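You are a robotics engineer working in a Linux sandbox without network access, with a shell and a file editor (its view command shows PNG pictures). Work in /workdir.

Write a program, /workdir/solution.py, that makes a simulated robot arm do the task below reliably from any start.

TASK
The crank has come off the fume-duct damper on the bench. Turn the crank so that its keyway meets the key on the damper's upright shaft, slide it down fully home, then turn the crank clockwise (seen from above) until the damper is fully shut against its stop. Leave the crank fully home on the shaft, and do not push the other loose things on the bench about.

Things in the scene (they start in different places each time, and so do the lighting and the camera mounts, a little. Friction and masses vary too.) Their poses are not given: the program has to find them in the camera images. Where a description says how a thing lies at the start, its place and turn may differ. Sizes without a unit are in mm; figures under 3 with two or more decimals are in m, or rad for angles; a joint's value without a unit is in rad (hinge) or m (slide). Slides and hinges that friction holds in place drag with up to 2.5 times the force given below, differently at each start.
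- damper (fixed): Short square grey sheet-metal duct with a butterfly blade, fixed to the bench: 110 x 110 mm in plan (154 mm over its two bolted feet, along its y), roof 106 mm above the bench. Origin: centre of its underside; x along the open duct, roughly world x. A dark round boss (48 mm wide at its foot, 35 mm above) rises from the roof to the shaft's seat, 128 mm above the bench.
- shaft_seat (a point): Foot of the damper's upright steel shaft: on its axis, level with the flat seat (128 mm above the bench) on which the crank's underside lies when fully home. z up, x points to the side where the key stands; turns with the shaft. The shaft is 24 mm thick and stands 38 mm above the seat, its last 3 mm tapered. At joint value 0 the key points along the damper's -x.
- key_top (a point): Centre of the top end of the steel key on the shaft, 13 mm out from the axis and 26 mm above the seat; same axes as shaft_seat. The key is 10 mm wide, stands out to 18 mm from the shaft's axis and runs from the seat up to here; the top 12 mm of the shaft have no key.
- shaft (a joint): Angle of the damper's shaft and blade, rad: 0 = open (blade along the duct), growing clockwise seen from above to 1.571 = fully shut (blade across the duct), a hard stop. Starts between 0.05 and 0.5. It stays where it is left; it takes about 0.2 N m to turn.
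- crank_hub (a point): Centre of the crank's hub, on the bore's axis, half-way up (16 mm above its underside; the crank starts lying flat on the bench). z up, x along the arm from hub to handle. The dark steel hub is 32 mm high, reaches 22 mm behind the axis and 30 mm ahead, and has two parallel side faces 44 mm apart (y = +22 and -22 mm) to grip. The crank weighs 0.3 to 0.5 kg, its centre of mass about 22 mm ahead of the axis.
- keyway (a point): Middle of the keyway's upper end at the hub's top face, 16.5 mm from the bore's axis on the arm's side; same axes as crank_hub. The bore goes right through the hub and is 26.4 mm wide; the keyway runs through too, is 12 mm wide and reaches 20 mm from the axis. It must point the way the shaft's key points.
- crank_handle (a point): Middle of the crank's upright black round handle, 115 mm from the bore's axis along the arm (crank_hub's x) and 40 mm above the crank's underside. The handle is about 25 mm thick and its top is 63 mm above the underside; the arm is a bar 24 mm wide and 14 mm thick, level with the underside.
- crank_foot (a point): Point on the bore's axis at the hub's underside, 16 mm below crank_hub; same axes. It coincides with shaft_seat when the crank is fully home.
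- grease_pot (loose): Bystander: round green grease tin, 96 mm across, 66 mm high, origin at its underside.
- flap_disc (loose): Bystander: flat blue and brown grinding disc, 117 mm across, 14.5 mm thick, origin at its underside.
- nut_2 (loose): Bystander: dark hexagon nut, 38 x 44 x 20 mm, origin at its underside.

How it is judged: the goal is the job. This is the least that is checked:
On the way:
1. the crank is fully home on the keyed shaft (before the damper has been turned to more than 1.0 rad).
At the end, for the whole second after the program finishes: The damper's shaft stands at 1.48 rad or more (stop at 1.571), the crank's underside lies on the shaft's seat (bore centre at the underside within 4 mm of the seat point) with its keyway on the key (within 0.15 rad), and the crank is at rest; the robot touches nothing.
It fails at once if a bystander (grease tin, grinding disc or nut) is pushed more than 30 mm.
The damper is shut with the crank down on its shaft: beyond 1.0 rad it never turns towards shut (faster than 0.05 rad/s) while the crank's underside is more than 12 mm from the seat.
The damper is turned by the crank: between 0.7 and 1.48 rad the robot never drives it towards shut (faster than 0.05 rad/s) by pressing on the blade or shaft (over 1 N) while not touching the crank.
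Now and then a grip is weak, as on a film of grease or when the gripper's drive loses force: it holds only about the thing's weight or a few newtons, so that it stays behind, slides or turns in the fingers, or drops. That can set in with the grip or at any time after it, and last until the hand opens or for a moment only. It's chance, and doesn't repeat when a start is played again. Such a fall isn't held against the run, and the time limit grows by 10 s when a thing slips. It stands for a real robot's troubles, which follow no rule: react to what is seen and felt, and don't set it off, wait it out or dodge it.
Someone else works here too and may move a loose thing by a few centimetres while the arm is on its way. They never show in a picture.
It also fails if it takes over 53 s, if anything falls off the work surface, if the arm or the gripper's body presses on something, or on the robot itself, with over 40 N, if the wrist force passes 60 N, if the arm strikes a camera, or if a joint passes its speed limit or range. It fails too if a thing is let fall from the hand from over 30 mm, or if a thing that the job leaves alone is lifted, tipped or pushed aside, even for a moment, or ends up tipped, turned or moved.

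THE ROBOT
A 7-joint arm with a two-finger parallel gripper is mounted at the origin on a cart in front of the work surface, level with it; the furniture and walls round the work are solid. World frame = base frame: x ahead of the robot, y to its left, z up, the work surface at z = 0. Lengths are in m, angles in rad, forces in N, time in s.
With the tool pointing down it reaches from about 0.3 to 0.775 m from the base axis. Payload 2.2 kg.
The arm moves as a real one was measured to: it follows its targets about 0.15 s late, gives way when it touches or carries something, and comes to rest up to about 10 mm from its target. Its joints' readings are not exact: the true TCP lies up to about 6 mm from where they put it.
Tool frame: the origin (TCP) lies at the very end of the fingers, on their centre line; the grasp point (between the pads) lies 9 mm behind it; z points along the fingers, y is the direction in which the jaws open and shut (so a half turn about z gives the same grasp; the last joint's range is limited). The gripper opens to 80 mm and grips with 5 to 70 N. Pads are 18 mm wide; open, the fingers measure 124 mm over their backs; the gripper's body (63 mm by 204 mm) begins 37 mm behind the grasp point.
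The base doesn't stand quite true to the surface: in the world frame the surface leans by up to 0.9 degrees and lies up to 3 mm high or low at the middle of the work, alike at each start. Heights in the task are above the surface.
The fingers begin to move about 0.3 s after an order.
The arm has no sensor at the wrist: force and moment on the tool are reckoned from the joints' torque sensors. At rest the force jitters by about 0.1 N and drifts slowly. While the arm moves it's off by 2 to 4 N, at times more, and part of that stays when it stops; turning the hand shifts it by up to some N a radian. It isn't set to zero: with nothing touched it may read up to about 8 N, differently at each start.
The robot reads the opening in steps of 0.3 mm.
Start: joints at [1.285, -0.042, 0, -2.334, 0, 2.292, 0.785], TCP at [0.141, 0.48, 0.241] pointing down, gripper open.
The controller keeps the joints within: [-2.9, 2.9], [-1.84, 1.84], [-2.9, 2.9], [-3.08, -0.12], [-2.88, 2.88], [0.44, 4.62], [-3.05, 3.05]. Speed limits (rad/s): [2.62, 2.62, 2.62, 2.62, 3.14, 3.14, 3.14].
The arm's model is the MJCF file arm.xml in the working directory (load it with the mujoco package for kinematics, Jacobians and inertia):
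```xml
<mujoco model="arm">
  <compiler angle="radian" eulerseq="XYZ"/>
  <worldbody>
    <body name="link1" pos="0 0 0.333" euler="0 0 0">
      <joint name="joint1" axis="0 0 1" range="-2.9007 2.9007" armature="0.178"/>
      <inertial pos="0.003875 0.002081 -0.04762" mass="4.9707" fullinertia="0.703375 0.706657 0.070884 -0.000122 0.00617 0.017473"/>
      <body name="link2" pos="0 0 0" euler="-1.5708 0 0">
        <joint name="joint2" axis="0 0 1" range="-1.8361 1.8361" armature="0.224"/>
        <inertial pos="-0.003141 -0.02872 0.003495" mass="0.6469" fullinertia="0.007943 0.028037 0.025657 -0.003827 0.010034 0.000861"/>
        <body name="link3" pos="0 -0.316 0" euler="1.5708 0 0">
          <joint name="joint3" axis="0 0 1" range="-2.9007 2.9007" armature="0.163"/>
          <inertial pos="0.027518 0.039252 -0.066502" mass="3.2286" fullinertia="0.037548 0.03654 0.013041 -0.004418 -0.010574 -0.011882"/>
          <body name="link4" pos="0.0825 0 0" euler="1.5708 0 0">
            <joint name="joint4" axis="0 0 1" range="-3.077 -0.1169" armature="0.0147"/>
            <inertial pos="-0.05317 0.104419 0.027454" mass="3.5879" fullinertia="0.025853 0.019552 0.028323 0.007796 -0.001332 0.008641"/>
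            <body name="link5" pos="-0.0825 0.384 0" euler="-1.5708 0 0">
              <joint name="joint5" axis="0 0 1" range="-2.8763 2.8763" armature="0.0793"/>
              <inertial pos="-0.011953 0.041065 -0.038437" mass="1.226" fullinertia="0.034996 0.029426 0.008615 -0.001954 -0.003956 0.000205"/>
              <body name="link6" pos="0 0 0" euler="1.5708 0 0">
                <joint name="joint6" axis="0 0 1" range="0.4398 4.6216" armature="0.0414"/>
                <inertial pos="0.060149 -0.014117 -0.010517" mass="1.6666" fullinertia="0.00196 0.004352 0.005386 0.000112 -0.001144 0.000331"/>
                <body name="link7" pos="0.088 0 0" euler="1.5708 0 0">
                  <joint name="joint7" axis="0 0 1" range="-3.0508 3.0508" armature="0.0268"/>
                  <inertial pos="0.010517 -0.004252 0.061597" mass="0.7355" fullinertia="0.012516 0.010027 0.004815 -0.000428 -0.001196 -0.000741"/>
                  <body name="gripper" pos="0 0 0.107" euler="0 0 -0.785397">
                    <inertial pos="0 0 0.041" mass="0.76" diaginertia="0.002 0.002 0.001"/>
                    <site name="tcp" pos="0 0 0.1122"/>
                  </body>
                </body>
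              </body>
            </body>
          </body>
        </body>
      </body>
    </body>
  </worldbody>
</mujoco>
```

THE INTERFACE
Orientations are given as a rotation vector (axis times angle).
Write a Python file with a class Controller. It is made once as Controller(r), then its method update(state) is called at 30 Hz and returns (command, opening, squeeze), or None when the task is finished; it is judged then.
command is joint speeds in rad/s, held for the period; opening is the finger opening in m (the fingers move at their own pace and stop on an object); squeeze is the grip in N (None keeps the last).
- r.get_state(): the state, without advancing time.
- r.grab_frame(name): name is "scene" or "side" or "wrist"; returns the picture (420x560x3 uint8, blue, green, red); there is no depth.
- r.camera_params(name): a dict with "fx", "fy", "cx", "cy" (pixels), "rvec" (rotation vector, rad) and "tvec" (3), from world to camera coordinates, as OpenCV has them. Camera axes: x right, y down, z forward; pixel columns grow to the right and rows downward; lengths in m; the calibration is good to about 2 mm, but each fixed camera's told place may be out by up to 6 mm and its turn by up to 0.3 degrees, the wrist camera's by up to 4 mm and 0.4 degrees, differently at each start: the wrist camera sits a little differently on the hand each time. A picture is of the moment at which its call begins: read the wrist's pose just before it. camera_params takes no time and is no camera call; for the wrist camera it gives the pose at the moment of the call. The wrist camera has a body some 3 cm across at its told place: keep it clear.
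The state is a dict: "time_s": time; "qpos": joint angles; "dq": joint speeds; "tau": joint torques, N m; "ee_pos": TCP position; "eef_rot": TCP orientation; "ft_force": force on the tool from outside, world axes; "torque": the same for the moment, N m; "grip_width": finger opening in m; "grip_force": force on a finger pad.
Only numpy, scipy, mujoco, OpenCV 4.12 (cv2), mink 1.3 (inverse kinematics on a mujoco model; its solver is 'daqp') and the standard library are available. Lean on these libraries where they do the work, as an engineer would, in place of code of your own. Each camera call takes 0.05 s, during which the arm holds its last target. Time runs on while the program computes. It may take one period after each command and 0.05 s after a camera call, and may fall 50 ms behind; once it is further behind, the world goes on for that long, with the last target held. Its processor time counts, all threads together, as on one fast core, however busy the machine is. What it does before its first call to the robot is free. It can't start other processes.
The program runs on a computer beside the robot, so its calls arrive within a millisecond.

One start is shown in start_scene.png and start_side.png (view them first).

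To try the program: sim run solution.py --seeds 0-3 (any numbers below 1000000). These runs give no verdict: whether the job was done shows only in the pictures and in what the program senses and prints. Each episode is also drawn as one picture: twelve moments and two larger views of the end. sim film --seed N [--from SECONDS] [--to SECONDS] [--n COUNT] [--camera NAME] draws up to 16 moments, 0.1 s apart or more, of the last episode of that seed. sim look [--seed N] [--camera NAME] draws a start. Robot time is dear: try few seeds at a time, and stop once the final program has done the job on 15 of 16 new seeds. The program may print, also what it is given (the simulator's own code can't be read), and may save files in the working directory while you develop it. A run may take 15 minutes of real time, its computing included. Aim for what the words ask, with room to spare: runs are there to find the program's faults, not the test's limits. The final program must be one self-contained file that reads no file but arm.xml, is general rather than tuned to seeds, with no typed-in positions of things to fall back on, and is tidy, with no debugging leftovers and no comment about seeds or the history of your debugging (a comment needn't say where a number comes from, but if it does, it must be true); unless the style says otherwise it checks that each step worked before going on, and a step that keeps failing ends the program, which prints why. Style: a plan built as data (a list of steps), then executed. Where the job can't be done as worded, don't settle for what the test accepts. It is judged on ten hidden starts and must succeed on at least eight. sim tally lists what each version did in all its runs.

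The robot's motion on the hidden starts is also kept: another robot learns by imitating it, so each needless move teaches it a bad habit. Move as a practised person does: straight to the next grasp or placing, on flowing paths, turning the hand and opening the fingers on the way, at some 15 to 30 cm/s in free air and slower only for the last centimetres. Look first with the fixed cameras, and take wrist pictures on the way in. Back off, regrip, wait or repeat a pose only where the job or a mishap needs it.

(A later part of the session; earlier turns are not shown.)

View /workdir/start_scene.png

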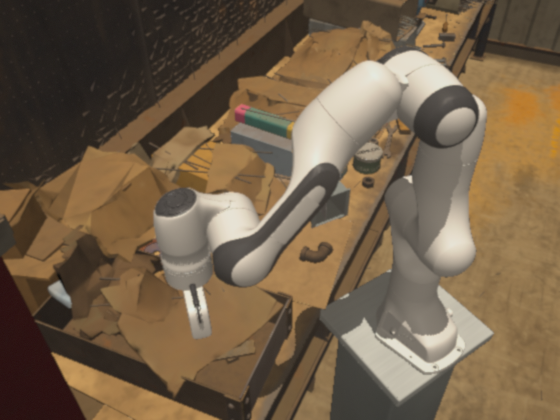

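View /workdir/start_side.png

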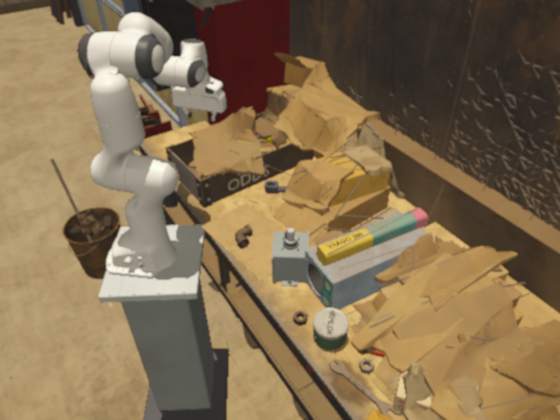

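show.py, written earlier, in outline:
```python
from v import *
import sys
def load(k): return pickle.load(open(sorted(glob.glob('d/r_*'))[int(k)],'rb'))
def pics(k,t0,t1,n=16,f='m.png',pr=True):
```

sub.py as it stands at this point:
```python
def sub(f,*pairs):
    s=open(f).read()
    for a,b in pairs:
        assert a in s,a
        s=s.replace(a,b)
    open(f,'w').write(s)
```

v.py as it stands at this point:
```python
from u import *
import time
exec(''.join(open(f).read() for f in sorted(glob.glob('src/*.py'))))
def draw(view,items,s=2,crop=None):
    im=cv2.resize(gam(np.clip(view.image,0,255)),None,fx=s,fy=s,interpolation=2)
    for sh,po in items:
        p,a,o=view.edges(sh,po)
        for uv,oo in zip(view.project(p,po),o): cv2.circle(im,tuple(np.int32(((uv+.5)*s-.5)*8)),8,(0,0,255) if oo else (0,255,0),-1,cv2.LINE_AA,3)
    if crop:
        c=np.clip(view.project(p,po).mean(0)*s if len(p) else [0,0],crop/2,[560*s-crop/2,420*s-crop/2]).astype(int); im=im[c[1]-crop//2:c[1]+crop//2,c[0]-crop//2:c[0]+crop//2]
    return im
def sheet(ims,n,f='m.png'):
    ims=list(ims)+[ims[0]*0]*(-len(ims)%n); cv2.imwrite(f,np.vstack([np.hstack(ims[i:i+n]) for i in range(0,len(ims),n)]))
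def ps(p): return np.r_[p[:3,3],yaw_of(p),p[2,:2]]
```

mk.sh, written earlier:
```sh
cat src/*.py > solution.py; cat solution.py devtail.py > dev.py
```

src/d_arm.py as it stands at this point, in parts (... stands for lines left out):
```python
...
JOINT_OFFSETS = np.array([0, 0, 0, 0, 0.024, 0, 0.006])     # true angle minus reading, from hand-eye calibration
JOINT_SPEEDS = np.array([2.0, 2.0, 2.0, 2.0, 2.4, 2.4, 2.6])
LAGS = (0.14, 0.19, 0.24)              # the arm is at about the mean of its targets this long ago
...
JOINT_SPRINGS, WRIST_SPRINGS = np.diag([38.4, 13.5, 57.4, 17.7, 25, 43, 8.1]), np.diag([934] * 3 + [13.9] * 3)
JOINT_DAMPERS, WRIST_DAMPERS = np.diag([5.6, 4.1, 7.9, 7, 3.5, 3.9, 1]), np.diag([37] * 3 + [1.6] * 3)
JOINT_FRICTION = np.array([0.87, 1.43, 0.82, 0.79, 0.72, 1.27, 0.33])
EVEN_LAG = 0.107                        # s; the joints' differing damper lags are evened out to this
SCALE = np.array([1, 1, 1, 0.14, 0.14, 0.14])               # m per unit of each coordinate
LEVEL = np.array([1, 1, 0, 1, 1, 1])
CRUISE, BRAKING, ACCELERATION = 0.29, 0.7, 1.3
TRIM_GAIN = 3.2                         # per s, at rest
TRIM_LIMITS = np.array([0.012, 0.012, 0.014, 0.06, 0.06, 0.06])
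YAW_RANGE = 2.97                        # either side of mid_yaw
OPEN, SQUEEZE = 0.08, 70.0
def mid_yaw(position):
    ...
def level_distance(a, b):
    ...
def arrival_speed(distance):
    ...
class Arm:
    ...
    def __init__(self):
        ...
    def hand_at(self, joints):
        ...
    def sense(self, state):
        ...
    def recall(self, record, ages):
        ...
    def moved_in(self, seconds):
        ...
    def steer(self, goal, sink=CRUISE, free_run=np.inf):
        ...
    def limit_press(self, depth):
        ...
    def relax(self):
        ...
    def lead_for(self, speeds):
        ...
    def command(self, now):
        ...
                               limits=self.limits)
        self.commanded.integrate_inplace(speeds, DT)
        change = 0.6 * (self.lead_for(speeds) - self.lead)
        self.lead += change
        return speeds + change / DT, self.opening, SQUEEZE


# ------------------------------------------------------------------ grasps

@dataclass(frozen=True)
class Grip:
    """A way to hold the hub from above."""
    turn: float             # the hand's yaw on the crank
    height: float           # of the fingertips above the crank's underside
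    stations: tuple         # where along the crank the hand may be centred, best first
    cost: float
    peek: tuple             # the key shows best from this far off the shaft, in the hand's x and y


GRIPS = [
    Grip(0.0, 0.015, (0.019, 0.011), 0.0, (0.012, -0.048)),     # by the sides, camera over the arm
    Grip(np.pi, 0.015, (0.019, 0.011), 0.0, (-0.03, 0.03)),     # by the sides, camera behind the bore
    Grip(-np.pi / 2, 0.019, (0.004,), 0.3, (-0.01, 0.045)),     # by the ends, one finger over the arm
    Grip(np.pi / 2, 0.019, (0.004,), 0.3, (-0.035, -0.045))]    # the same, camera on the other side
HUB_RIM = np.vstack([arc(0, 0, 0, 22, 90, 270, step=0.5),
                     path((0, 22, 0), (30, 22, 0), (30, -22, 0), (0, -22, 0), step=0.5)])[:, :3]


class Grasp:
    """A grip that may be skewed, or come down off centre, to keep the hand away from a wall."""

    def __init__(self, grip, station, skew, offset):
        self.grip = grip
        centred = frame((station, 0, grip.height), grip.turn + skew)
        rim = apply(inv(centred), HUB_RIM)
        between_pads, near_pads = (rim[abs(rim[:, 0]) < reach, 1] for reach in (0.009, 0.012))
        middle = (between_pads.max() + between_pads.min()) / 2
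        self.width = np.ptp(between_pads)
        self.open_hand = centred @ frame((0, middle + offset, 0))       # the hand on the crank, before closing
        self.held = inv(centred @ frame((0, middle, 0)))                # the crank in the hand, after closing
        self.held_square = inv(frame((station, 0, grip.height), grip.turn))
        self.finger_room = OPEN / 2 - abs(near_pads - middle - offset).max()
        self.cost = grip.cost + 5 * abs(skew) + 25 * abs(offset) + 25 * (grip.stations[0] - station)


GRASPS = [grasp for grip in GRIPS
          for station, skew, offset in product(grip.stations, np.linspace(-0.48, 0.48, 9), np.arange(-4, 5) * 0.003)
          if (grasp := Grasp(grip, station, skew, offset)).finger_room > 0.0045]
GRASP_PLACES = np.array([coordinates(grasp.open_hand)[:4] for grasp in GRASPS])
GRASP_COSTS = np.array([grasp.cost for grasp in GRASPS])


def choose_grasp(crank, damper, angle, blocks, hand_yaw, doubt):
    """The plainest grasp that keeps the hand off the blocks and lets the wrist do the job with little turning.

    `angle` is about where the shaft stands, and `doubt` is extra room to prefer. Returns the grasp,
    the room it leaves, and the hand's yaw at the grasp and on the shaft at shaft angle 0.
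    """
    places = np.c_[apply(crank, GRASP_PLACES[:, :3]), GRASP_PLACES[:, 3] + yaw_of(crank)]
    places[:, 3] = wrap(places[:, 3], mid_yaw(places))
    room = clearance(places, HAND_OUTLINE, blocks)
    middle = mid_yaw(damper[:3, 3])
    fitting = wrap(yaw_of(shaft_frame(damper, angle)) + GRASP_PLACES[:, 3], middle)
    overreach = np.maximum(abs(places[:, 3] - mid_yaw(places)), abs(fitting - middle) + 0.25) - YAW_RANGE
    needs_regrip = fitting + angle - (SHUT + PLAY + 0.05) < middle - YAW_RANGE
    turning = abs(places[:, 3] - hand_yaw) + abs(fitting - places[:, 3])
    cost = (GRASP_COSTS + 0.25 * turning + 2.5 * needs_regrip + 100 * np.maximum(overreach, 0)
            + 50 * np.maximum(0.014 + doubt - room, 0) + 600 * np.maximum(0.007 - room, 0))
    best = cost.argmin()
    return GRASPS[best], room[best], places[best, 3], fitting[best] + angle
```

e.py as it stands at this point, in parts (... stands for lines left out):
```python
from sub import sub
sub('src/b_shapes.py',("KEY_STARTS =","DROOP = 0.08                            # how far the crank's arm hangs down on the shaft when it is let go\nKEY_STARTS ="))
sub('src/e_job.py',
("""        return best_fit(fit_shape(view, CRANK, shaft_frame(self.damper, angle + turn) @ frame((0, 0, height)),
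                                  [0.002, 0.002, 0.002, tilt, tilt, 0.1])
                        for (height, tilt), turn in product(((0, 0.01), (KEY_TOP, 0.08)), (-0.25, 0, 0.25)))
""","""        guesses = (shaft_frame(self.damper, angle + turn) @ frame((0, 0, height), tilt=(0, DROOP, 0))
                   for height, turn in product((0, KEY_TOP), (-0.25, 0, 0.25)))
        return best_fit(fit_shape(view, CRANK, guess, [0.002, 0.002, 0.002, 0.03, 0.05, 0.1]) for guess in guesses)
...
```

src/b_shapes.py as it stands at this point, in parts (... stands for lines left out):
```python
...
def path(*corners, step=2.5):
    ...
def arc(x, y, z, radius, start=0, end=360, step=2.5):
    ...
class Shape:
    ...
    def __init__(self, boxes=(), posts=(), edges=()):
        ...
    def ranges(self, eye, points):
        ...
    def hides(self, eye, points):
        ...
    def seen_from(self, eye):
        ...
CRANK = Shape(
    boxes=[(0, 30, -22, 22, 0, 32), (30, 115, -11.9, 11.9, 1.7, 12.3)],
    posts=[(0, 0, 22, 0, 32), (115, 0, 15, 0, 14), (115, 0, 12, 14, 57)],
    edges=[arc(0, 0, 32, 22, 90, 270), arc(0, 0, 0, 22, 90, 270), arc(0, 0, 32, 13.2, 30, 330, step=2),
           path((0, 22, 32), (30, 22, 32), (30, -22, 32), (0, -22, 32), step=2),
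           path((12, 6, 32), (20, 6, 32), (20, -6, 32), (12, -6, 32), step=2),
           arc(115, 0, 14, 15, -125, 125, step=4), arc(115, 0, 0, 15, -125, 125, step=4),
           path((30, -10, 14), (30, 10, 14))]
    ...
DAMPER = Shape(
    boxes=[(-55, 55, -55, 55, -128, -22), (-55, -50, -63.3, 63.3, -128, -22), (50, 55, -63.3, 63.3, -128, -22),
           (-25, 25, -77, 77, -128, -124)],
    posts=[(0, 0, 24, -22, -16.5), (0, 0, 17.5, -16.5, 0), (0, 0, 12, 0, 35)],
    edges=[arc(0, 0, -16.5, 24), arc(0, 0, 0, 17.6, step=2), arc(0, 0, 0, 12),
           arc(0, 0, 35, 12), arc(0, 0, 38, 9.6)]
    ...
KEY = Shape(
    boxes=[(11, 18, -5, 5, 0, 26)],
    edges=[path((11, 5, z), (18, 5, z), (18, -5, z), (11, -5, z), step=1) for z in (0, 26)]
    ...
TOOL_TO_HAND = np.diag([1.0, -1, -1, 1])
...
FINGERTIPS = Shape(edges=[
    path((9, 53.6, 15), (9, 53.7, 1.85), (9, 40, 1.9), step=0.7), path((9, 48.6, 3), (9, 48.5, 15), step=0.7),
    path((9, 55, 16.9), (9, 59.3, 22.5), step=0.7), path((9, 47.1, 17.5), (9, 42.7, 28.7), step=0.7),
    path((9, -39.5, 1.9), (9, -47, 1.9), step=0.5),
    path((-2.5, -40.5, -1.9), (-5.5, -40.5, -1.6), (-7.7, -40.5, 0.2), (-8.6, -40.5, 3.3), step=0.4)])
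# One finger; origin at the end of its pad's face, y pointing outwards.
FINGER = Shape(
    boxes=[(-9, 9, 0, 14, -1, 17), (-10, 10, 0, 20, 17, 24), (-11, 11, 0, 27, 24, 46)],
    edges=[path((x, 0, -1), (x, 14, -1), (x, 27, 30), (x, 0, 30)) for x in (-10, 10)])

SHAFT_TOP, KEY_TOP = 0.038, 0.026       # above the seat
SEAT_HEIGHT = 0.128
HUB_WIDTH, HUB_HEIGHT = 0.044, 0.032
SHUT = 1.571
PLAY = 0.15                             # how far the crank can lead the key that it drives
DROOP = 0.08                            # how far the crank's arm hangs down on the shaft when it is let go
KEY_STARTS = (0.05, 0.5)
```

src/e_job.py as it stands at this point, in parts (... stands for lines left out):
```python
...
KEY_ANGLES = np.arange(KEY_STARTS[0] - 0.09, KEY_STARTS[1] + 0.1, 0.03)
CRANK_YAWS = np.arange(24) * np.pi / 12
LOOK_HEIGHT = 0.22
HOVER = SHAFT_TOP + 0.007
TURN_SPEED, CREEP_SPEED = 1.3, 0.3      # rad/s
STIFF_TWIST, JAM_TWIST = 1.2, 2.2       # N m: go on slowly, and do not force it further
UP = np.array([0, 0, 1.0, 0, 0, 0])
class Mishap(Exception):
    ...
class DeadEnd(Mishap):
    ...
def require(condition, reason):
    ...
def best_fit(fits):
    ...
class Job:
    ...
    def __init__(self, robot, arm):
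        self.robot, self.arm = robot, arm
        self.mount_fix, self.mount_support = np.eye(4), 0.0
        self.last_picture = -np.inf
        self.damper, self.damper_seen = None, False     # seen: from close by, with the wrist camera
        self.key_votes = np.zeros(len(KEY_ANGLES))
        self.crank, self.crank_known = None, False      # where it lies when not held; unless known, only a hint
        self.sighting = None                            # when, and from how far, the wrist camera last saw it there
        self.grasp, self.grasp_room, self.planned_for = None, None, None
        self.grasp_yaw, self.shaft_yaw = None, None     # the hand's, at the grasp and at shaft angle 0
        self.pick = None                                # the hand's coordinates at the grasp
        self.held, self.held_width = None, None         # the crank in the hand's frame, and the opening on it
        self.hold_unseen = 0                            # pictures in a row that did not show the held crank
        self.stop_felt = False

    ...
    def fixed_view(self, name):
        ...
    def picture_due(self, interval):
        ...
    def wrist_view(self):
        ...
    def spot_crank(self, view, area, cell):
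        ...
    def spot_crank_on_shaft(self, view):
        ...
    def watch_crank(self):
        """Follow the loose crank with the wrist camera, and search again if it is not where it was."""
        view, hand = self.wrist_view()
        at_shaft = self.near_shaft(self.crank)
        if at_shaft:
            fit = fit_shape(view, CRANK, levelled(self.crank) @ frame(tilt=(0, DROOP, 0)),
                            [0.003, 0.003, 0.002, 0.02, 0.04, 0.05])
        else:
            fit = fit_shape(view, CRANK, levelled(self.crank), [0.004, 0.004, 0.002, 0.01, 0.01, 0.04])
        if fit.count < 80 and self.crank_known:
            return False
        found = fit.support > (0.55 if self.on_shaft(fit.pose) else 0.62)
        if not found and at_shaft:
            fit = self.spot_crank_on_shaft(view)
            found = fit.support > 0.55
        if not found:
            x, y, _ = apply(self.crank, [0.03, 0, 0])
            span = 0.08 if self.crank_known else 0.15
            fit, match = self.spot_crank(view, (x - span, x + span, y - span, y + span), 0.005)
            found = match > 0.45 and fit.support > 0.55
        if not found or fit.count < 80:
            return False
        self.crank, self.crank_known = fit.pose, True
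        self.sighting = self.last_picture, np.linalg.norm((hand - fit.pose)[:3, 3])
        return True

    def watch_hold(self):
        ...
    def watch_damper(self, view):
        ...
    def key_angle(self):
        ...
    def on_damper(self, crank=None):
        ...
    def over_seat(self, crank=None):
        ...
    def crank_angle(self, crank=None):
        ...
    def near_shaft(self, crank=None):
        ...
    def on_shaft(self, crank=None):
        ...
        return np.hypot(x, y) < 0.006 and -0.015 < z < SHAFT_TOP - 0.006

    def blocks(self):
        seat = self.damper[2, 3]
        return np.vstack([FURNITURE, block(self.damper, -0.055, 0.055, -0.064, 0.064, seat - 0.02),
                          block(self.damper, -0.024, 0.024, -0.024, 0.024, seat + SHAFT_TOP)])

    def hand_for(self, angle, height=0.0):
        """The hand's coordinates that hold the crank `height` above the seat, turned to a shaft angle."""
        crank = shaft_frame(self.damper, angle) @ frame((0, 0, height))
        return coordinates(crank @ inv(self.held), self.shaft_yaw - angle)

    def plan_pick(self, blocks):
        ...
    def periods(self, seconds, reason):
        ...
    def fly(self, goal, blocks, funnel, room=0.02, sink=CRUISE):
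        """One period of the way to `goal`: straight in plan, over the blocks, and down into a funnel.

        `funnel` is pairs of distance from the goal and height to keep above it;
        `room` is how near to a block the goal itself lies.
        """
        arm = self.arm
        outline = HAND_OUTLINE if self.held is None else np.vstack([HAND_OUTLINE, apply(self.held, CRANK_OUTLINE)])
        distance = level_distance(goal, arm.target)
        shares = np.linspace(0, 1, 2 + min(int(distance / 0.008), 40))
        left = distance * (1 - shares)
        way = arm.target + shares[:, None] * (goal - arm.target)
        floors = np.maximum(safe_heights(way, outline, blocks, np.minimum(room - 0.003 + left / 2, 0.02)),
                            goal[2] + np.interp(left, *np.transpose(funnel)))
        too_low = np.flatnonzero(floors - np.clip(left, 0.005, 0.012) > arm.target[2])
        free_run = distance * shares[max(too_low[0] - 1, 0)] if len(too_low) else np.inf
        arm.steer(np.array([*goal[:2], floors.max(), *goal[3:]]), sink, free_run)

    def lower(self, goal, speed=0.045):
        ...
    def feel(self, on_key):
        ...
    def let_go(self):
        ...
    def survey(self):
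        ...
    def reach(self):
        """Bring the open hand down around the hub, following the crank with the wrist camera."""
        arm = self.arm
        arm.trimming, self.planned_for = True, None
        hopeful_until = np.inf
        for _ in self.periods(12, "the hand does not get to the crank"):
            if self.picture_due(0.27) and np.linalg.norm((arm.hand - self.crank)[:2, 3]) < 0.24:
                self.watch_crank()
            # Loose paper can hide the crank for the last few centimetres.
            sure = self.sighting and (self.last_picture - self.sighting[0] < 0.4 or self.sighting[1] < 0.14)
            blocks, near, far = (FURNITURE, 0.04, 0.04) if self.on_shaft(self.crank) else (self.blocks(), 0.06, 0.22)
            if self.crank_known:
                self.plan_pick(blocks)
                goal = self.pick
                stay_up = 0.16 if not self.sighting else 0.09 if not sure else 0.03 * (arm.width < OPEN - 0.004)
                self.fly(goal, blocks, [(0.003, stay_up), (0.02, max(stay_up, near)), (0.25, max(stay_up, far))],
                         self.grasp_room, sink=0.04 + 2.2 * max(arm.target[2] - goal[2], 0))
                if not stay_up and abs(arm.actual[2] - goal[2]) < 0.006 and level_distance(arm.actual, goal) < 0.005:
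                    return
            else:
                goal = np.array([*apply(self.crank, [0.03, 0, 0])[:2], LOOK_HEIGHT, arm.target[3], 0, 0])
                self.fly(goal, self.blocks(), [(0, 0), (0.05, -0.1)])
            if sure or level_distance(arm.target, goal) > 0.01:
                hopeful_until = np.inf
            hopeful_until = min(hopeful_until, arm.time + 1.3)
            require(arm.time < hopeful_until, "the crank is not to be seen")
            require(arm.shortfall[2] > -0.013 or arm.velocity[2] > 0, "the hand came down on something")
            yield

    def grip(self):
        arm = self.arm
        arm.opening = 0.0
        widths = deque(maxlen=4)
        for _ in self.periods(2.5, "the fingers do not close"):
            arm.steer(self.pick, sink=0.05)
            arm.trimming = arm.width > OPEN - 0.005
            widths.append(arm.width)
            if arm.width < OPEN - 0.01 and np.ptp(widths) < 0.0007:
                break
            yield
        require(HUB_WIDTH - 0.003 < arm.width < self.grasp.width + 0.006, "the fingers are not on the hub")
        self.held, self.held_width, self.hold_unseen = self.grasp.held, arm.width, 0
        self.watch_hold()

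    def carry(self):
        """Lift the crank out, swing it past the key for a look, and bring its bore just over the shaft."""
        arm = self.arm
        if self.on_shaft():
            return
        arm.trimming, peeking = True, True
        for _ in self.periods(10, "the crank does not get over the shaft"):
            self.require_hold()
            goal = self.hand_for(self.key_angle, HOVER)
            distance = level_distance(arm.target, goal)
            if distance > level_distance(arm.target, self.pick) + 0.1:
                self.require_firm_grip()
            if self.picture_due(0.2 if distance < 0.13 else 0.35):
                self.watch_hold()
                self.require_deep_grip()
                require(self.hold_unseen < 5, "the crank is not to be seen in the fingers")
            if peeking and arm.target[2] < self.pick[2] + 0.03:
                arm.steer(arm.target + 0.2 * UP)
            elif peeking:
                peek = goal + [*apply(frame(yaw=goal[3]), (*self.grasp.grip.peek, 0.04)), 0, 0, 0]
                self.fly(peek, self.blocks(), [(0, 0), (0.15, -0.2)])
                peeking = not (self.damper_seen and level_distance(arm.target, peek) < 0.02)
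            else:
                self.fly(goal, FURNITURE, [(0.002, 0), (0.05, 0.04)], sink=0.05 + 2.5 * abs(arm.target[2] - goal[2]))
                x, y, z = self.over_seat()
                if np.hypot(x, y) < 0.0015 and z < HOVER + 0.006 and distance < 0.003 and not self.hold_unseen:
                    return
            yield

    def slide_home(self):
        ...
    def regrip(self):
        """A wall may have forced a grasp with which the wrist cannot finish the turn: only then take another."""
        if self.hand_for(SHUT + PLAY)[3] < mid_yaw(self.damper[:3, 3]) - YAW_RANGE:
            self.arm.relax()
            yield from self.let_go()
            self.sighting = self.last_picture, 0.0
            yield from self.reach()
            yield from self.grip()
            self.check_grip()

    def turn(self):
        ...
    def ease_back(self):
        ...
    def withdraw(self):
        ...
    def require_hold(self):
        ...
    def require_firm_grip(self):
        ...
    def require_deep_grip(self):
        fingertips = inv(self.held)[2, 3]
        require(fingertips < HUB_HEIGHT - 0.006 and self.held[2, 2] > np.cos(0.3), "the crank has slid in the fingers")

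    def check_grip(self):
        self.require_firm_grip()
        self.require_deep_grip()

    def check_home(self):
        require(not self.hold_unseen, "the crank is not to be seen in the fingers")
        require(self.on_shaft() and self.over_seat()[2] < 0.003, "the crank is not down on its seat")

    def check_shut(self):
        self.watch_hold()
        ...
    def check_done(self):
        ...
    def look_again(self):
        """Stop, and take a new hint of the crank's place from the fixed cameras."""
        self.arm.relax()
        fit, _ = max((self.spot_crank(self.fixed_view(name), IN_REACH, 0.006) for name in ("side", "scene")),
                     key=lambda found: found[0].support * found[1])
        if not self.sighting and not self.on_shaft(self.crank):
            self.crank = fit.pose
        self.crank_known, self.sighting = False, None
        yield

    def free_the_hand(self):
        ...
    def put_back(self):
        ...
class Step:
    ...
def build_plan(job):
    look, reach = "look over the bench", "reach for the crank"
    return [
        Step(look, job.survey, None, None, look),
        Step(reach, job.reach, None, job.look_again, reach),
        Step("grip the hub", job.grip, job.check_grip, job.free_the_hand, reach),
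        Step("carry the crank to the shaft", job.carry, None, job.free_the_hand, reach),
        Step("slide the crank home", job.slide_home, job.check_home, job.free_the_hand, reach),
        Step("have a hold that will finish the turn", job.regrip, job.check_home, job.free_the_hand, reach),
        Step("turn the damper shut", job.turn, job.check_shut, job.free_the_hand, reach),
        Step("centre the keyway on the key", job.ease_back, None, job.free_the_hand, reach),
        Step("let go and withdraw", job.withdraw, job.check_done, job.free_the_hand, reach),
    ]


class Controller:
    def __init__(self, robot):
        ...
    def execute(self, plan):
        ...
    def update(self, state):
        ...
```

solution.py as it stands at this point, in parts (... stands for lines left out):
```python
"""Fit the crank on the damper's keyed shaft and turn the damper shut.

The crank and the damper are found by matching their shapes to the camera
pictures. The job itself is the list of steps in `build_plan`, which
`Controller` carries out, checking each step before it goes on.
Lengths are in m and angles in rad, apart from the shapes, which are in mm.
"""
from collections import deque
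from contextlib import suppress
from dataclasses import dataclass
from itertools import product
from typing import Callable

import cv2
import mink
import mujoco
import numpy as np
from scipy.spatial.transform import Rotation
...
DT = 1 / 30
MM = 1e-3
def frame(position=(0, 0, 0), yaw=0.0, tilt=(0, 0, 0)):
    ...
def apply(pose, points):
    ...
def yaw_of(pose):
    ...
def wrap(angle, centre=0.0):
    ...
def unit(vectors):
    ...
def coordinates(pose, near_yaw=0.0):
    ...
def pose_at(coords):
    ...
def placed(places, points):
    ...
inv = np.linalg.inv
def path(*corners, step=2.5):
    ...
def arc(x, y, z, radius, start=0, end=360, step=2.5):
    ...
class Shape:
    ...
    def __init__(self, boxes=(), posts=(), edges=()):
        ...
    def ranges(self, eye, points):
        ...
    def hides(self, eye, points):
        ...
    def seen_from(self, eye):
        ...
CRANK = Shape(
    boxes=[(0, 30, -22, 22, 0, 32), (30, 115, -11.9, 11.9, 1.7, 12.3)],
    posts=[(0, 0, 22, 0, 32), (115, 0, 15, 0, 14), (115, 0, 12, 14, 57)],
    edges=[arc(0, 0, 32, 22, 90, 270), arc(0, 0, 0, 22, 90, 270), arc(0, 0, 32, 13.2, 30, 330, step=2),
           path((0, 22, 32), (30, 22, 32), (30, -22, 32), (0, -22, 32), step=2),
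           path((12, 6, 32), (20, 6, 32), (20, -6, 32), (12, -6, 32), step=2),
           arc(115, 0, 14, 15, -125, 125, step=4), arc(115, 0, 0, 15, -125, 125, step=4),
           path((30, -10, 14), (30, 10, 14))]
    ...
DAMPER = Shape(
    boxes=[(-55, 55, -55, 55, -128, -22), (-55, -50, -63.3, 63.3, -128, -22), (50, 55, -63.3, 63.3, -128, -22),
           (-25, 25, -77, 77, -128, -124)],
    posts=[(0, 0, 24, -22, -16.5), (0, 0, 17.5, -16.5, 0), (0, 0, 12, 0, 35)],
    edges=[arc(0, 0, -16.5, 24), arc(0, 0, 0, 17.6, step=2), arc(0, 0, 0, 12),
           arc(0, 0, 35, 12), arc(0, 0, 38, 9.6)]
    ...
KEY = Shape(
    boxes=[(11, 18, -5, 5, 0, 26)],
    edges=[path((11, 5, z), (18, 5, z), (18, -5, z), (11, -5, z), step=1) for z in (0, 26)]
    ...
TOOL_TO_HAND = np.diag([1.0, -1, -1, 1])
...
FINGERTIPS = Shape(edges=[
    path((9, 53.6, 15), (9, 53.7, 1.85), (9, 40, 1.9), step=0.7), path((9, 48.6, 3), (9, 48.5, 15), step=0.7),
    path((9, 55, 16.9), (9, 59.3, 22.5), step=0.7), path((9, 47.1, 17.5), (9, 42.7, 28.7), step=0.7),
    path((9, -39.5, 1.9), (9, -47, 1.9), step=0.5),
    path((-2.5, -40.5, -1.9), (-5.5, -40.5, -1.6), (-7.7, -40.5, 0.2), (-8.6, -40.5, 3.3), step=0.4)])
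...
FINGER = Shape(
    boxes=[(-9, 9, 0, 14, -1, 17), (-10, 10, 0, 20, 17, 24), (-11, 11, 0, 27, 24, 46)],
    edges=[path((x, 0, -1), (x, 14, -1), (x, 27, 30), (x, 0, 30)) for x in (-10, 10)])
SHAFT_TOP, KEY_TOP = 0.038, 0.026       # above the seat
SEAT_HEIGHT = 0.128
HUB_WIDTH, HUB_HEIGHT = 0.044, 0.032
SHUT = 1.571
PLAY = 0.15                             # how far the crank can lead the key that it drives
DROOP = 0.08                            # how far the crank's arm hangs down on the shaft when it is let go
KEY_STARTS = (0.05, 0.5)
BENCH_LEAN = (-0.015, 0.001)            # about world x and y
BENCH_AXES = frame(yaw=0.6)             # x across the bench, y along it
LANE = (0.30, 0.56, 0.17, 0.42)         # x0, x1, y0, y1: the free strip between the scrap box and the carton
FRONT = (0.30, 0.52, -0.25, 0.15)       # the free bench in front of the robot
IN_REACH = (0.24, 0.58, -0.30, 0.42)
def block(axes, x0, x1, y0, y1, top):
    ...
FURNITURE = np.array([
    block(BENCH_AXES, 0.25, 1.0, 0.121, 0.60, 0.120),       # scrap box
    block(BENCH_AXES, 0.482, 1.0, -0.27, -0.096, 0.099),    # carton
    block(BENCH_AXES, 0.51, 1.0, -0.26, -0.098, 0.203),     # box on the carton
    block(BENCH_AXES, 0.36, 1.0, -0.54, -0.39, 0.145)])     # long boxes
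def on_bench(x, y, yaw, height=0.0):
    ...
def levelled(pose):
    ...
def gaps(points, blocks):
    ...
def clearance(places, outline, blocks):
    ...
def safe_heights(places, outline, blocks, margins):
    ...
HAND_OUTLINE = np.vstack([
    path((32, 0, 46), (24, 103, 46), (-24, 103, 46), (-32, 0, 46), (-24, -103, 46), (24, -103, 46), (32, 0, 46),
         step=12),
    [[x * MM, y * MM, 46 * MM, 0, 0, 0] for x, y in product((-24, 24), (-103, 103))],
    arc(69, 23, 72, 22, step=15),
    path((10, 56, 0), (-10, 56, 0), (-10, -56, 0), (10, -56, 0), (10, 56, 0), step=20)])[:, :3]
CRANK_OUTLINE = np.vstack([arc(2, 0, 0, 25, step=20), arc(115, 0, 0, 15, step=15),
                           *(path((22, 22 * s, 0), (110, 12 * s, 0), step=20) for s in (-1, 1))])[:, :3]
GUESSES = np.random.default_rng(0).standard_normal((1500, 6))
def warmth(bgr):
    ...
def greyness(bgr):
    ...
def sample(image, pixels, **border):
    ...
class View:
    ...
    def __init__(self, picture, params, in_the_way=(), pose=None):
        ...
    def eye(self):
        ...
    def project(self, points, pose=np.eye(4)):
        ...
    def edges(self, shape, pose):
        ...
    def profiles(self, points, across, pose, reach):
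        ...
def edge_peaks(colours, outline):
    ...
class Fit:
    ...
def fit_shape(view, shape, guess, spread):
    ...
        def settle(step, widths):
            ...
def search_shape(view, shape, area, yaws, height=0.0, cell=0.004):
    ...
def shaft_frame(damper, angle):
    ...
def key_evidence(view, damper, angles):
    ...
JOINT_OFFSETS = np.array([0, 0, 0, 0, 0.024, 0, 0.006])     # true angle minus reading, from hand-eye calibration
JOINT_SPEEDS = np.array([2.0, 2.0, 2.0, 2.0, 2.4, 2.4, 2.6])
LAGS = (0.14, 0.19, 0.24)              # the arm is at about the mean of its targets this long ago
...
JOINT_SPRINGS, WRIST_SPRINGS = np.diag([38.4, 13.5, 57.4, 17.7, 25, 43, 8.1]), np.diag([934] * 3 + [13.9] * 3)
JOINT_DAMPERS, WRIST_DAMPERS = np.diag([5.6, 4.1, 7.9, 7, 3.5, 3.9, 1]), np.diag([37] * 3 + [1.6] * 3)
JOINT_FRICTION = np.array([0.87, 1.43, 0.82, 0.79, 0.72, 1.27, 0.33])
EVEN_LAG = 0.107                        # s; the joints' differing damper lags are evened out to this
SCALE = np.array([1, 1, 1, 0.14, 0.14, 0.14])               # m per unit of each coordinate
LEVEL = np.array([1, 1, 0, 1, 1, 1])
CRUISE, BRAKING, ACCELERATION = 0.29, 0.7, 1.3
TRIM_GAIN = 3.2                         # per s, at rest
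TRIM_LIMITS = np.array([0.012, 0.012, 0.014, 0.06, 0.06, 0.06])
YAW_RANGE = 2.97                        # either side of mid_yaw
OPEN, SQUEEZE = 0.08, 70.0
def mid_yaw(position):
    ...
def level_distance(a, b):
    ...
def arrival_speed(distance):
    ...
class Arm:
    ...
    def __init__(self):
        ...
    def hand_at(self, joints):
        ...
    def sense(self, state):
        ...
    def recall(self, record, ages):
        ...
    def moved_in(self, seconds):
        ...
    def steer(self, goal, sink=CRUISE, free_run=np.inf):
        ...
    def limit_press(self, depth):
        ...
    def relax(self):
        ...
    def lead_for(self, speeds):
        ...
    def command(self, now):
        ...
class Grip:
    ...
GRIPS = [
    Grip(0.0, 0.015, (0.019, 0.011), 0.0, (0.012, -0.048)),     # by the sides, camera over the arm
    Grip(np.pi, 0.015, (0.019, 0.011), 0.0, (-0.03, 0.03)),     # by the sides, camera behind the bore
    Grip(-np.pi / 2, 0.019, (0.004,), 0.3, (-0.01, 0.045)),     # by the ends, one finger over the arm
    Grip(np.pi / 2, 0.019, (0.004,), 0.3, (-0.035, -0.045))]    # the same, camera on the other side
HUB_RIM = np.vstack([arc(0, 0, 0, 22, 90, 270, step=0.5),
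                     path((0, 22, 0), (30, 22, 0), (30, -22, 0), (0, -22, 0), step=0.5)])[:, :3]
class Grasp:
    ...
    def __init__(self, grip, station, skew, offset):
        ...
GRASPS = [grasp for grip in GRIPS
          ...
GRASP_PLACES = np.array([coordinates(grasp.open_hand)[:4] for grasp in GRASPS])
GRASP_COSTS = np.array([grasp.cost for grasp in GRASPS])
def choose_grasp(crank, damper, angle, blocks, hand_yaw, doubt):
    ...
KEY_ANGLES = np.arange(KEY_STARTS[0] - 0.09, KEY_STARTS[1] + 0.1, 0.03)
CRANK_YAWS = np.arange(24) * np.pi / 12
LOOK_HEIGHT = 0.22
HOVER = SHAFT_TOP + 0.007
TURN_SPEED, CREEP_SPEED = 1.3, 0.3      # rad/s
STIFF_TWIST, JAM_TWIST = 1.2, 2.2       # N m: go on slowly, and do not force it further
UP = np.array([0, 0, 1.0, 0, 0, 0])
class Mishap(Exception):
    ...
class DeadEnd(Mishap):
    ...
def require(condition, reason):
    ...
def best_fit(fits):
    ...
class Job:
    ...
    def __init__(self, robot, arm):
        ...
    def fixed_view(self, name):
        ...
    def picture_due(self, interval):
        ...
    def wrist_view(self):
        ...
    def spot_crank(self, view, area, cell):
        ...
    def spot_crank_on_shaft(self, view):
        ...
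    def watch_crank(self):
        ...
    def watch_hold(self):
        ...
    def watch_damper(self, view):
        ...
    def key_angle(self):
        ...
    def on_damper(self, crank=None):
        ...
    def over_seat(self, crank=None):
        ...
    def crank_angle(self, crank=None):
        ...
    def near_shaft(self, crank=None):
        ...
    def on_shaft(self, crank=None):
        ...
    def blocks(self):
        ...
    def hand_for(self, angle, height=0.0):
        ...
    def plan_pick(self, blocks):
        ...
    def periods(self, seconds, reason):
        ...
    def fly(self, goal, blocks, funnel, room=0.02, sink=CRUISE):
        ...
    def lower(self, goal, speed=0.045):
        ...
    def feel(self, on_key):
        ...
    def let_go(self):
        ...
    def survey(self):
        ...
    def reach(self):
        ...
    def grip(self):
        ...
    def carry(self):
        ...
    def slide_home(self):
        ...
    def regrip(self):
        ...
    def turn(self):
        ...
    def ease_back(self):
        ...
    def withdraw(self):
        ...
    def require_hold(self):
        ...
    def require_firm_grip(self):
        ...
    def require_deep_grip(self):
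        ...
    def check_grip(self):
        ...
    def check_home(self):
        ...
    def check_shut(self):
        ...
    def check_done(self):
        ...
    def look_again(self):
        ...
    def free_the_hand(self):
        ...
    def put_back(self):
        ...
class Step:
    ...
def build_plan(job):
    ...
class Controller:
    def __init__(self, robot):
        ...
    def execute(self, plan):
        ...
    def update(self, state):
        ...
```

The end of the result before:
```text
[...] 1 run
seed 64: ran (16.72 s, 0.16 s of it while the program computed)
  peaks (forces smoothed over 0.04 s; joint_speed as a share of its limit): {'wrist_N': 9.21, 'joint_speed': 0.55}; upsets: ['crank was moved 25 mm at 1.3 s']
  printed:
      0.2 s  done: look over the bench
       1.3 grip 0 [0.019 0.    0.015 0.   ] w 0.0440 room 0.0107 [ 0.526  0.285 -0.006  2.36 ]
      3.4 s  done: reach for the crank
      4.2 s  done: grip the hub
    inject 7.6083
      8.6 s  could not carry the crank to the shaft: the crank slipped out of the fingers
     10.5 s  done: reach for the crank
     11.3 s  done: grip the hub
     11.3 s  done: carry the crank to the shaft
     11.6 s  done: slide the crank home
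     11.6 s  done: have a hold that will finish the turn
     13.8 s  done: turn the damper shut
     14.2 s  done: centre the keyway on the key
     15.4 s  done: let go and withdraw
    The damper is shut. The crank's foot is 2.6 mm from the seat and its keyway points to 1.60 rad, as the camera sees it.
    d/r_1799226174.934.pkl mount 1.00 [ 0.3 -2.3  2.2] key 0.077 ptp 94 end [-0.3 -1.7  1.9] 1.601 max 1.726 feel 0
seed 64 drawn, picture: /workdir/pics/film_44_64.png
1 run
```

```bash
cd /workdir && python show.py p -2 0 2 8; python - <<'E'
from show import *
log,fr,fits=load(-2);c=levelled(log[-1]['crank']);b=inv(BENCH_AXES)@c;print(b[:3,3],yaw_of(b))
pl=np.c_[apply(c,GRASP_PLACES[:,:3]),GRASP_PLACES[:,3]+yaw_of(c)];room=clearance(pl,HAND_OUTLINE,FURNITURE);rel=wrap(pl[:,3],mid_yaw(pl))-mid_yaw(pl)
for i in np.argsort(-room)[:12]:print(GRIPS.index(GRASPS[i].grip),GRASP_PLACES[i],'%.4f %.2f'%(room[i],rel[i]))
print(log[-1]['damper'][:3,3],yaw_of(log[-1]['damper']))
E
```

View /workdir/m.png

```text
0 0.00 DAMPER [ 0.4351 -0.0043  0.1255 -0.0028 -0.0009 -0.0146] 0.92 429
0 0.00 CRANK [ 0.4199  0.385  -0.0078 -1.7549  0.0291 -0.0111] 0.94 321
1 0.78 FINGERTIPS [-0.0019  0.0031 -0.0002 -0.0007  0.0007 -0.0009] 1.00 121
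1 0.78 CRANK [ 0.4199  0.385  -0.0078 -1.7551  0.0149  0.0018] 0.00 0
2 1.07 CRANK [ 0.4199  0.385  -0.0078 -1.7551  0.0149  0.0018] 0.00 0
3 1.35 CRANK [ 0.4227  0.3836 -0.0075 -1.7235  0.0156  0.0012] 0.27 30
4 1.63 CRANK [ 0.4282  0.3818 -0.0076 -1.7355  0.0147 -0.0009] 0.49 125
4 1.63 CRANK [ 0.4268  0.3724 -0.008  -1.7576  0.0114  0.0054] 0.87 125
5 1.92 CRANK [ 0.4228  0.3819 -0.008  -1.7514  0.0142  0.0022] 0.28 204
5 1.92 CRANK [ 0.397   0.3764 -0.0072 -1.7529  0.0174  0.0111] 0.87 276
6 1.97 CRANK [ 0.3903  0.394  -0.008  -1.7493  0.0243 -0.0057] 0.94 323
[ 0.5402  0.0867 -0.0056] -2.349985439488031
0 [0.0151 0.0074 0.015  0.48  ] -0.0032 -2.79
0 [0.0165 0.0048 0.015  0.48  ] -0.0041 -2.79
0 [0.0179 0.0021 0.015  0.48  ] -0.0050 -2.79
0 [ 0.0193 -0.0006  0.015   0.48  ] -0.0058 -2.79
0 [ 0.0207 -0.0032  0.015   0.48  ] -0.0067 -2.80
0 [0.0085 0.0048 0.015  0.48  ] -0.0098 -2.80
0 [0.0099 0.0022 0.015  0.48  ] -0.0106 -2.80
0 [ 0.0113 -0.0005  0.015   0.48  ] -0.0115 -2.80
0 [0.0154 0.0096 0.015  0.36  ] -0.0121 -2.90
0 [ 0.0126 -0.0032  0.015   0.48  ] -0.0124 -2.81
0 [0.0165 0.0068 0.015  0.36  ] -0.0133 -2.91
0 [ 0.014  -0.0058  0.015   0.48  ] -0.0133 -2.81
[ 0.4351 -0.0043  0.1255] -0.0028439912124715236
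```

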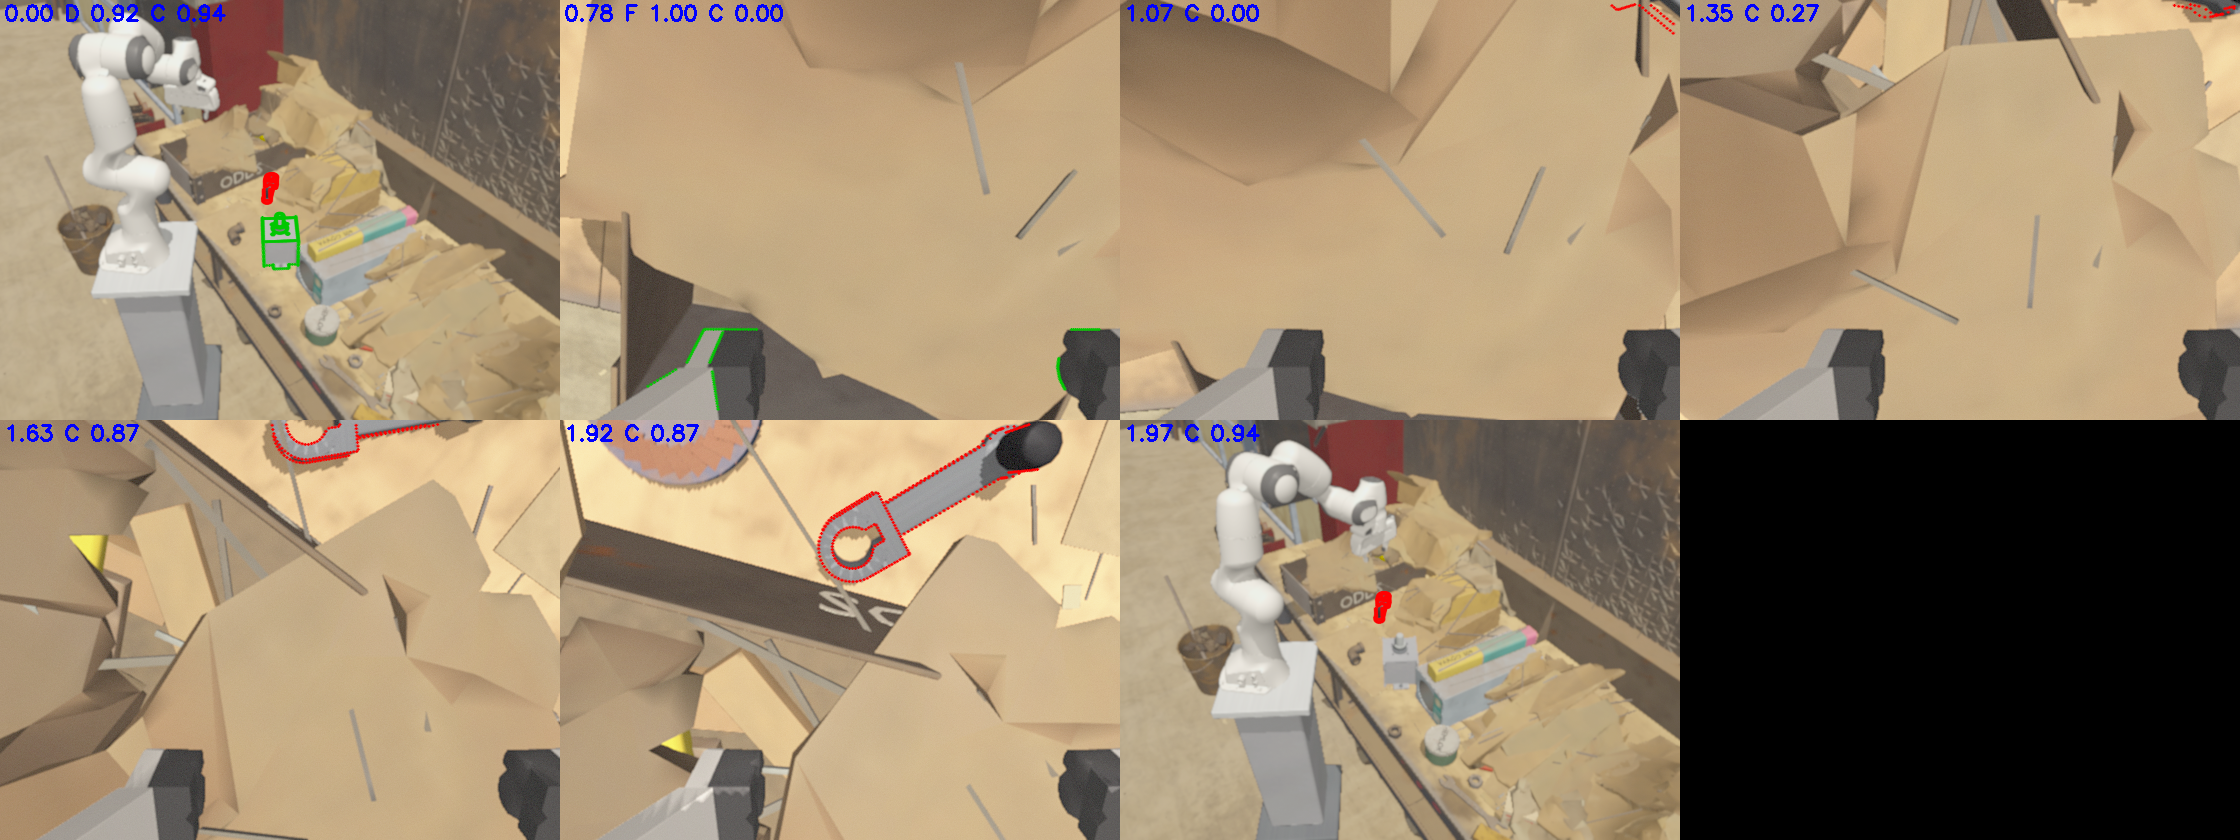

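```bash
cd /workdir && cat > e.py <<'E'
from sub import sub
s=open('src/d_arm.py').read()
i=s.index("# ------------------------------------------------------------------ grasps")
s=s[:i]+'''# ------------------------------------------------------------------ grasps

HUB_RIM = np.vstack([arc(0, 0, 32, 22, 90, 270, step=0.5),
                     path((0, 22, 32), (30, 22, 32), (30, -22, 32), (0, -22, 32), step=0.5)])[:, :3]
HANDLE_RIM = arc(115, 0, 63, 12.5, step=0.5)[:, :3]


@dataclass(frozen=True)
class Grip:
    """A way to hold the crank from above."""
    turn: float             # the hand's yaw on the crank
    height: float           # of the fingertips above the crank's underside
    stations: tuple         # where along the crank the hand may be centred, best first
    cost: float
    peek: tuple = (0, 0)    # the key shows best from this far off the shaft, in the hand's x and y
    on_hub: bool = True


HUB_GRIPS = [
    Grip(0.0, 0.015, (0.019, 0.011), 0.0, (0.012, -0.048)),     # by the sides, camera over the arm
    Grip(np.pi, 0.015, (0.019, 0.011), 0.0, (-0.03, 0.03)),     # by the sides, camera behind the bore
    Grip(-np.pi / 2, 0.019, (0.004,), 0.3, (-0.01, 0.045)),     # by the ends, one finger over the arm
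    Grip(np.pi / 2, 0.019, (0.004,), 0.3, (-0.035, -0.045))]    # the same, camera on the other side
# Only for drawing the crank out from a wall; the camera faces the hub.
HANDLE_GRIPS = [Grip(np.pi + turn, 0.04, (0.115,), 6.0, on_hub=False) for turn in np.linspace(-1.2, 1.2, 9)]


class Grasp:
    """A grip that may be skewed, or come down off centre, to keep the hand away from a wall."""

    def __init__(self, grip, station, skew=0.0, offset=0.0):
        self.grip = grip
        part = HUB_RIM if grip.on_hub else HANDLE_RIM
        self.thickness, self.top = np.ptp(part[:, 1]), part[0, 2]
        centred = frame((station, 0, grip.height), grip.turn + skew)
        rim = apply(inv(centred), part)
        between_pads, near_pads = (rim[abs(rim[:, 0]) < reach, 1] for reach in (0.009, 0.012))
        middle = (between_pads.max() + between_pads.min()) / 2
        self.width = np.ptp(between_pads)
        self.open_hand = centred @ frame((0, middle + offset, 0))       # the hand on the crank, before closing
        self.held = inv(centred @ frame((0, middle, 0)))                # the crank in the hand, after closing
        self.held_square = inv(frame((station, 0, grip.height), grip.turn))
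        self.finger_room = OPEN / 2 - abs(near_pads - middle - offset).max()
        self.cost = grip.cost + 5 * abs(skew) + 25 * abs(offset) + 25 * (grip.stations[0] - station)


GRASPS = [grasp for grip in HUB_GRIPS
          for station, skew, offset in product(grip.stations, np.linspace(-0.48, 0.48, 9), np.arange(-4, 5) * 0.003)
          if (grasp := Grasp(grip, station, skew, offset)).finger_room > 0.0045]
GRASPS += [Grasp(grip, *grip.stations) for grip in HANDLE_GRIPS]
GRASP_PLACES = np.array([coordinates(grasp.open_hand)[:4] for grasp in GRASPS])
GRASP_COSTS = np.array([grasp.cost for grasp in GRASPS])
ON_HUB = np.array([grasp.grip.on_hub for grasp in GRASPS])


def choose_grasp(crank, damper, angle, blocks, hand_yaw, doubt=0.0):
    """The plainest grasp that keeps the hand off the blocks and lets the wrist do the job with little turning.

    `angle` is about where the shaft stands, and `doubt` is extra room to prefer. Returns the grasp,
    the room it leaves, and the hand's yaw at the grasp and on the shaft at shaft angle 0.
    """
    places = np.c_[apply(crank, GRASP_PLACES[:, :3]), GRASP_PLACES[:, 3] + yaw_of(crank)]
    places[:, 3] = wrap(places[:, 3], mid_yaw(places))
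    room = clearance(places, HAND_OUTLINE, blocks)
    middle = mid_yaw(damper[:3, 3])
    fitting = wrap(yaw_of(shaft_frame(damper, angle)) + GRASP_PLACES[:, 3], middle)
    overreach = np.maximum(abs(places[:, 3] - mid_yaw(places)), ON_HUB * abs(fitting - middle) + 0.25) - YAW_RANGE
    needs_regrip = ON_HUB & (fitting + angle - (SHUT + PLAY + 0.05) < middle - YAW_RANGE)
    turning = abs(places[:, 3] - hand_yaw) + np.where(ON_HUB, abs(fitting - places[:, 3]), np.pi)
    cost = (GRASP_COSTS + 0.25 * turning + 2.5 * needs_regrip + 100 * np.maximum(overreach, 0)
            + 50 * np.maximum(np.where(ON_HUB, 0.014 + doubt, 0.04) - room, 0) + 600 * np.maximum(0.007 - room, 0))
    best = cost.argmin()
    return GRASPS[best], room[best], places[best, 3], fitting[best] + angle


'''
open('src/d_arm.py','w').write(s)
sub('src/b_shapes.py',("HUB_WIDTH, HUB_HEIGHT = 0.044, 0.032","HUB_WIDTH = 0.044"))
sub('src/e_job.py',
("# when, and from how far, the","# when, and from how high, the"),
("self.last_picture, np.linalg.norm((hand - fit.pose)[:3, 3])","self.last_picture, (hand - fit.pose)[2, 3]"),
("self.sighting[1] < 0.14)","self.sighting[1] < 0.135)"),
("""require(HUB_WIDTH - 0.003 < arm.width < self.grasp.width + 0.006, "the fingers are not on the hub")""",
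 """require(self.grasp.thickness - 0.003 < arm.width < self.grasp.width + 0.006, "the fingers missed the crank")"""),
("fingertips < HUB_HEIGHT - 0.006 and self.held[2, 2] > np.cos(0.3), \"the","fingertips < self.grasp.top - 0.006 and self.held[2, 2] > np.cos(0.3),\n                \"the"),
("Bring the open hand down around the hub,","Bring the open hand down to the grasp,"),
("""            self.arm.relax()
            yield from self.let_go()
            self.sighting = self.last_picture, 0.0
            yield from self.reach()
            yield from self.grip()
            self.check_grip()
""","""            yield from self.new_hold()
"""),
("""    # Actions
""",'''    def new_hold(self):
        self.arm.relax()
        yield from self.let_go()
        self.sighting = self.last_picture, 0.0
        yield from self.reach()
        yield from self.grip()
        self.check_grip()

    # Actions
'''),
("""    # Moving
""",'''    def way_out(self):
        """A short slide, along the crank's own length if that will do, after which the hub can be gripped."""
        crank, blocks = levelled(self.crank), self.blocks()
        for turn, length in product((0, -0.8, 0.8, -1.6, 1.6), (0.02, 0.03, 0.045)):
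            shift = apply(frame(yaw=yaw_of(crank) + turn), (length, 0, 0))
            goal = self.pick + [*shift, 0, 0, 0]
            if clearance(goal[None], self.outline(), blocks)[0] > 0.005:
                grasp, room, *_ = choose_grasp(frame(shift) @ crank, self.damper, self.key_angle, blocks, goal[3])
                if grasp.grip.on_hub and room > 0.009:
                    return goal
        raise DeadEnd("the crank is hemmed in")

    # Moving
'''),
("""    def hand_for(self""",'''    def outline(self):
        return HAND_OUTLINE if self.held is None else np.vstack([HAND_OUTLINE, apply(self.held, CRANK_OUTLINE)])

    def hand_for(self'''),
("""        outline = HAND_OUTLINE if self.held is None else np.vstack([HAND_OUTLINE, apply(self.held, CRANK_OUTLINE)])
        distance""","        distance"),
("safe_heights(way, outline,","safe_heights(way, self.outline(),"),
("""    def carry(self):""",'''    def draw_out(self):
        """A wall may have left only the handle in reach: only then slide the crank clear and take the hub."""
        arm = self.arm
        if self.grasp.grip.on_hub:
            return
        arm.trimming, goal = LEVEL, self.way_out()
        for _ in self.periods(2.5, "the crank does not slide"):
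            require(np.linalg.norm(arm.shortfall[:2]) < 0.012, "the crank has run into something")
            arm.steer(goal)
            if level_distance(arm.actual, goal) < 0.004:
                break
            yield
        self.watch_hold()
        yield from self.new_hold()

    def carry(self):'''),
("""    def check_home(self):""",'''    def check_hub_held(self):
        require(self.grasp.grip.on_hub, "the hub is still out of reach")

    def check_home(self):'''),
("""        Step("grip the hub", job.grip, job.check_grip, job.free_the_hand, reach),
""","""        Step("grip the crank", job.grip, job.check_grip, job.free_the_hand, reach),
        Step("have it by the hub", job.draw_out, job.check_hub_held, job.free_the_hand, reach),
"""))
sub('devtail.py',("GRIPS.index","(HUB_GRIPS+HANDLE_GRIPS).index"))
E
python e.py && sh mk.sh && cat > mc4.py <<'E'
from v import *
rng=np.random.default_rng(1);D=on_bench(.44,-.08,0,.128);C=__import__('collections').Counter();bad=[];T=[]
while sum(C.values())<1500:
    w=rng.uniform(-np.pi,np.pi);c=rng.uniform([.36,.25],[.46,.36])
    k=on_bench(*(c-.04*np.array([np.cos(w),np.sin(w)])),w)
    if gaps(apply(k,CRANK_OUTLINE),FURNITURE).min()<.005: continue
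    if rng.random()<.5:
        a=rng.uniform(0,6.28);k[:2,3]+=.027*np.array([np.cos(a),np.sin(a)])
        if gaps(apply(k,CRANK_OUTLINE),FURNITURE).min()<.0: continue
    j=Job(None,type('A',(),dict(target=np.array([0,0,0,.5,0,0]))));j.damper,j.crank=D,k;t=time.process_time();j.plan_pick(j.blocks());T.append(time.process_time()-t)
    r='hub' if j.grasp.grip.on_hub else 'handle'
    if r=='hub' and j.grasp.grip is HUB_GRIPS[3]: r='hub4'
    if j.grasp_room<=0:r+=' noroom'
    elif j.grasp_room<.004:r+=' tight'
    if r.startswith('handle'):
        j.held=j.grasp.held
        try: g=j.way_out();r+=' %.3f'%np.linalg.norm(g-j.pick)
        except DeadEnd: r+=' hemmed'
    C[r]+=1
    if 'noroom' in r or 'hemmed' in r or 'tight' in r:b=inv(BENCH_AXES)@k;bad.append([r,np.round([b[0,3],b[1,3],yaw_of(b),j.grasp_room],3)])
print(C,np.mean(T));[print(b) for b in bad]
E
python mc4.py
```

```text
Counter({'hub': 1340, 'hub4': 111, 'handle 0.045': 14, 'handle 0.030': 11, 'hub tight': 10, 'handle 0.020': 8, 'handle hemmed': 3, 'hub4 tight': 1, 'handle noroom 0.045': 1, 'hub noroom': 1}) 0.004023651539333334
['hub tight', array([ 0.513,  0.078, -0.769,  0.003])]
['hub4 tight', array([ 0.549,  0.089, -3.019,  0.   ])]
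['hub tight', array([ 0.473,  0.089, -0.322,  0.001])]
['handle hemmed', array([ 0.547,  0.093, -2.484,  0.016])]
['hub tight', array([ 0.468, -0.064,  0.799,  0.002])]
['handle noroom 0.045', array([ 0.544,  0.096, -2.596, -0.001])]
['hub tight', array([ 0.468,  0.087, -0.283,  0.003])]
['hub tight', array([ 0.467,  0.081, -0.792,  0.003])]
['hub tight', array([ 0.568,  0.067, -2.394,  0.004])]
['hub tight', array([ 0.473,  0.077, -0.695,  0.003])]
['handle hemmed', array([ 0.588,  0.091, -2.449,  0.023])]
['handle hemmed', array([ 0.49 ,  0.088, -0.725,  0.034])]
['hub tight', array([ 0.583, -0.055,  2.48 ,  0.003])]
['hub tight', array([ 0.545,  0.092, -0.916,  0.004])]
['hub noroom', array([ 0.482,  0.093, -0.419, -0.002])]
['hub tight', array([ 0.472, -0.057,  0.766,  0.003])]
```

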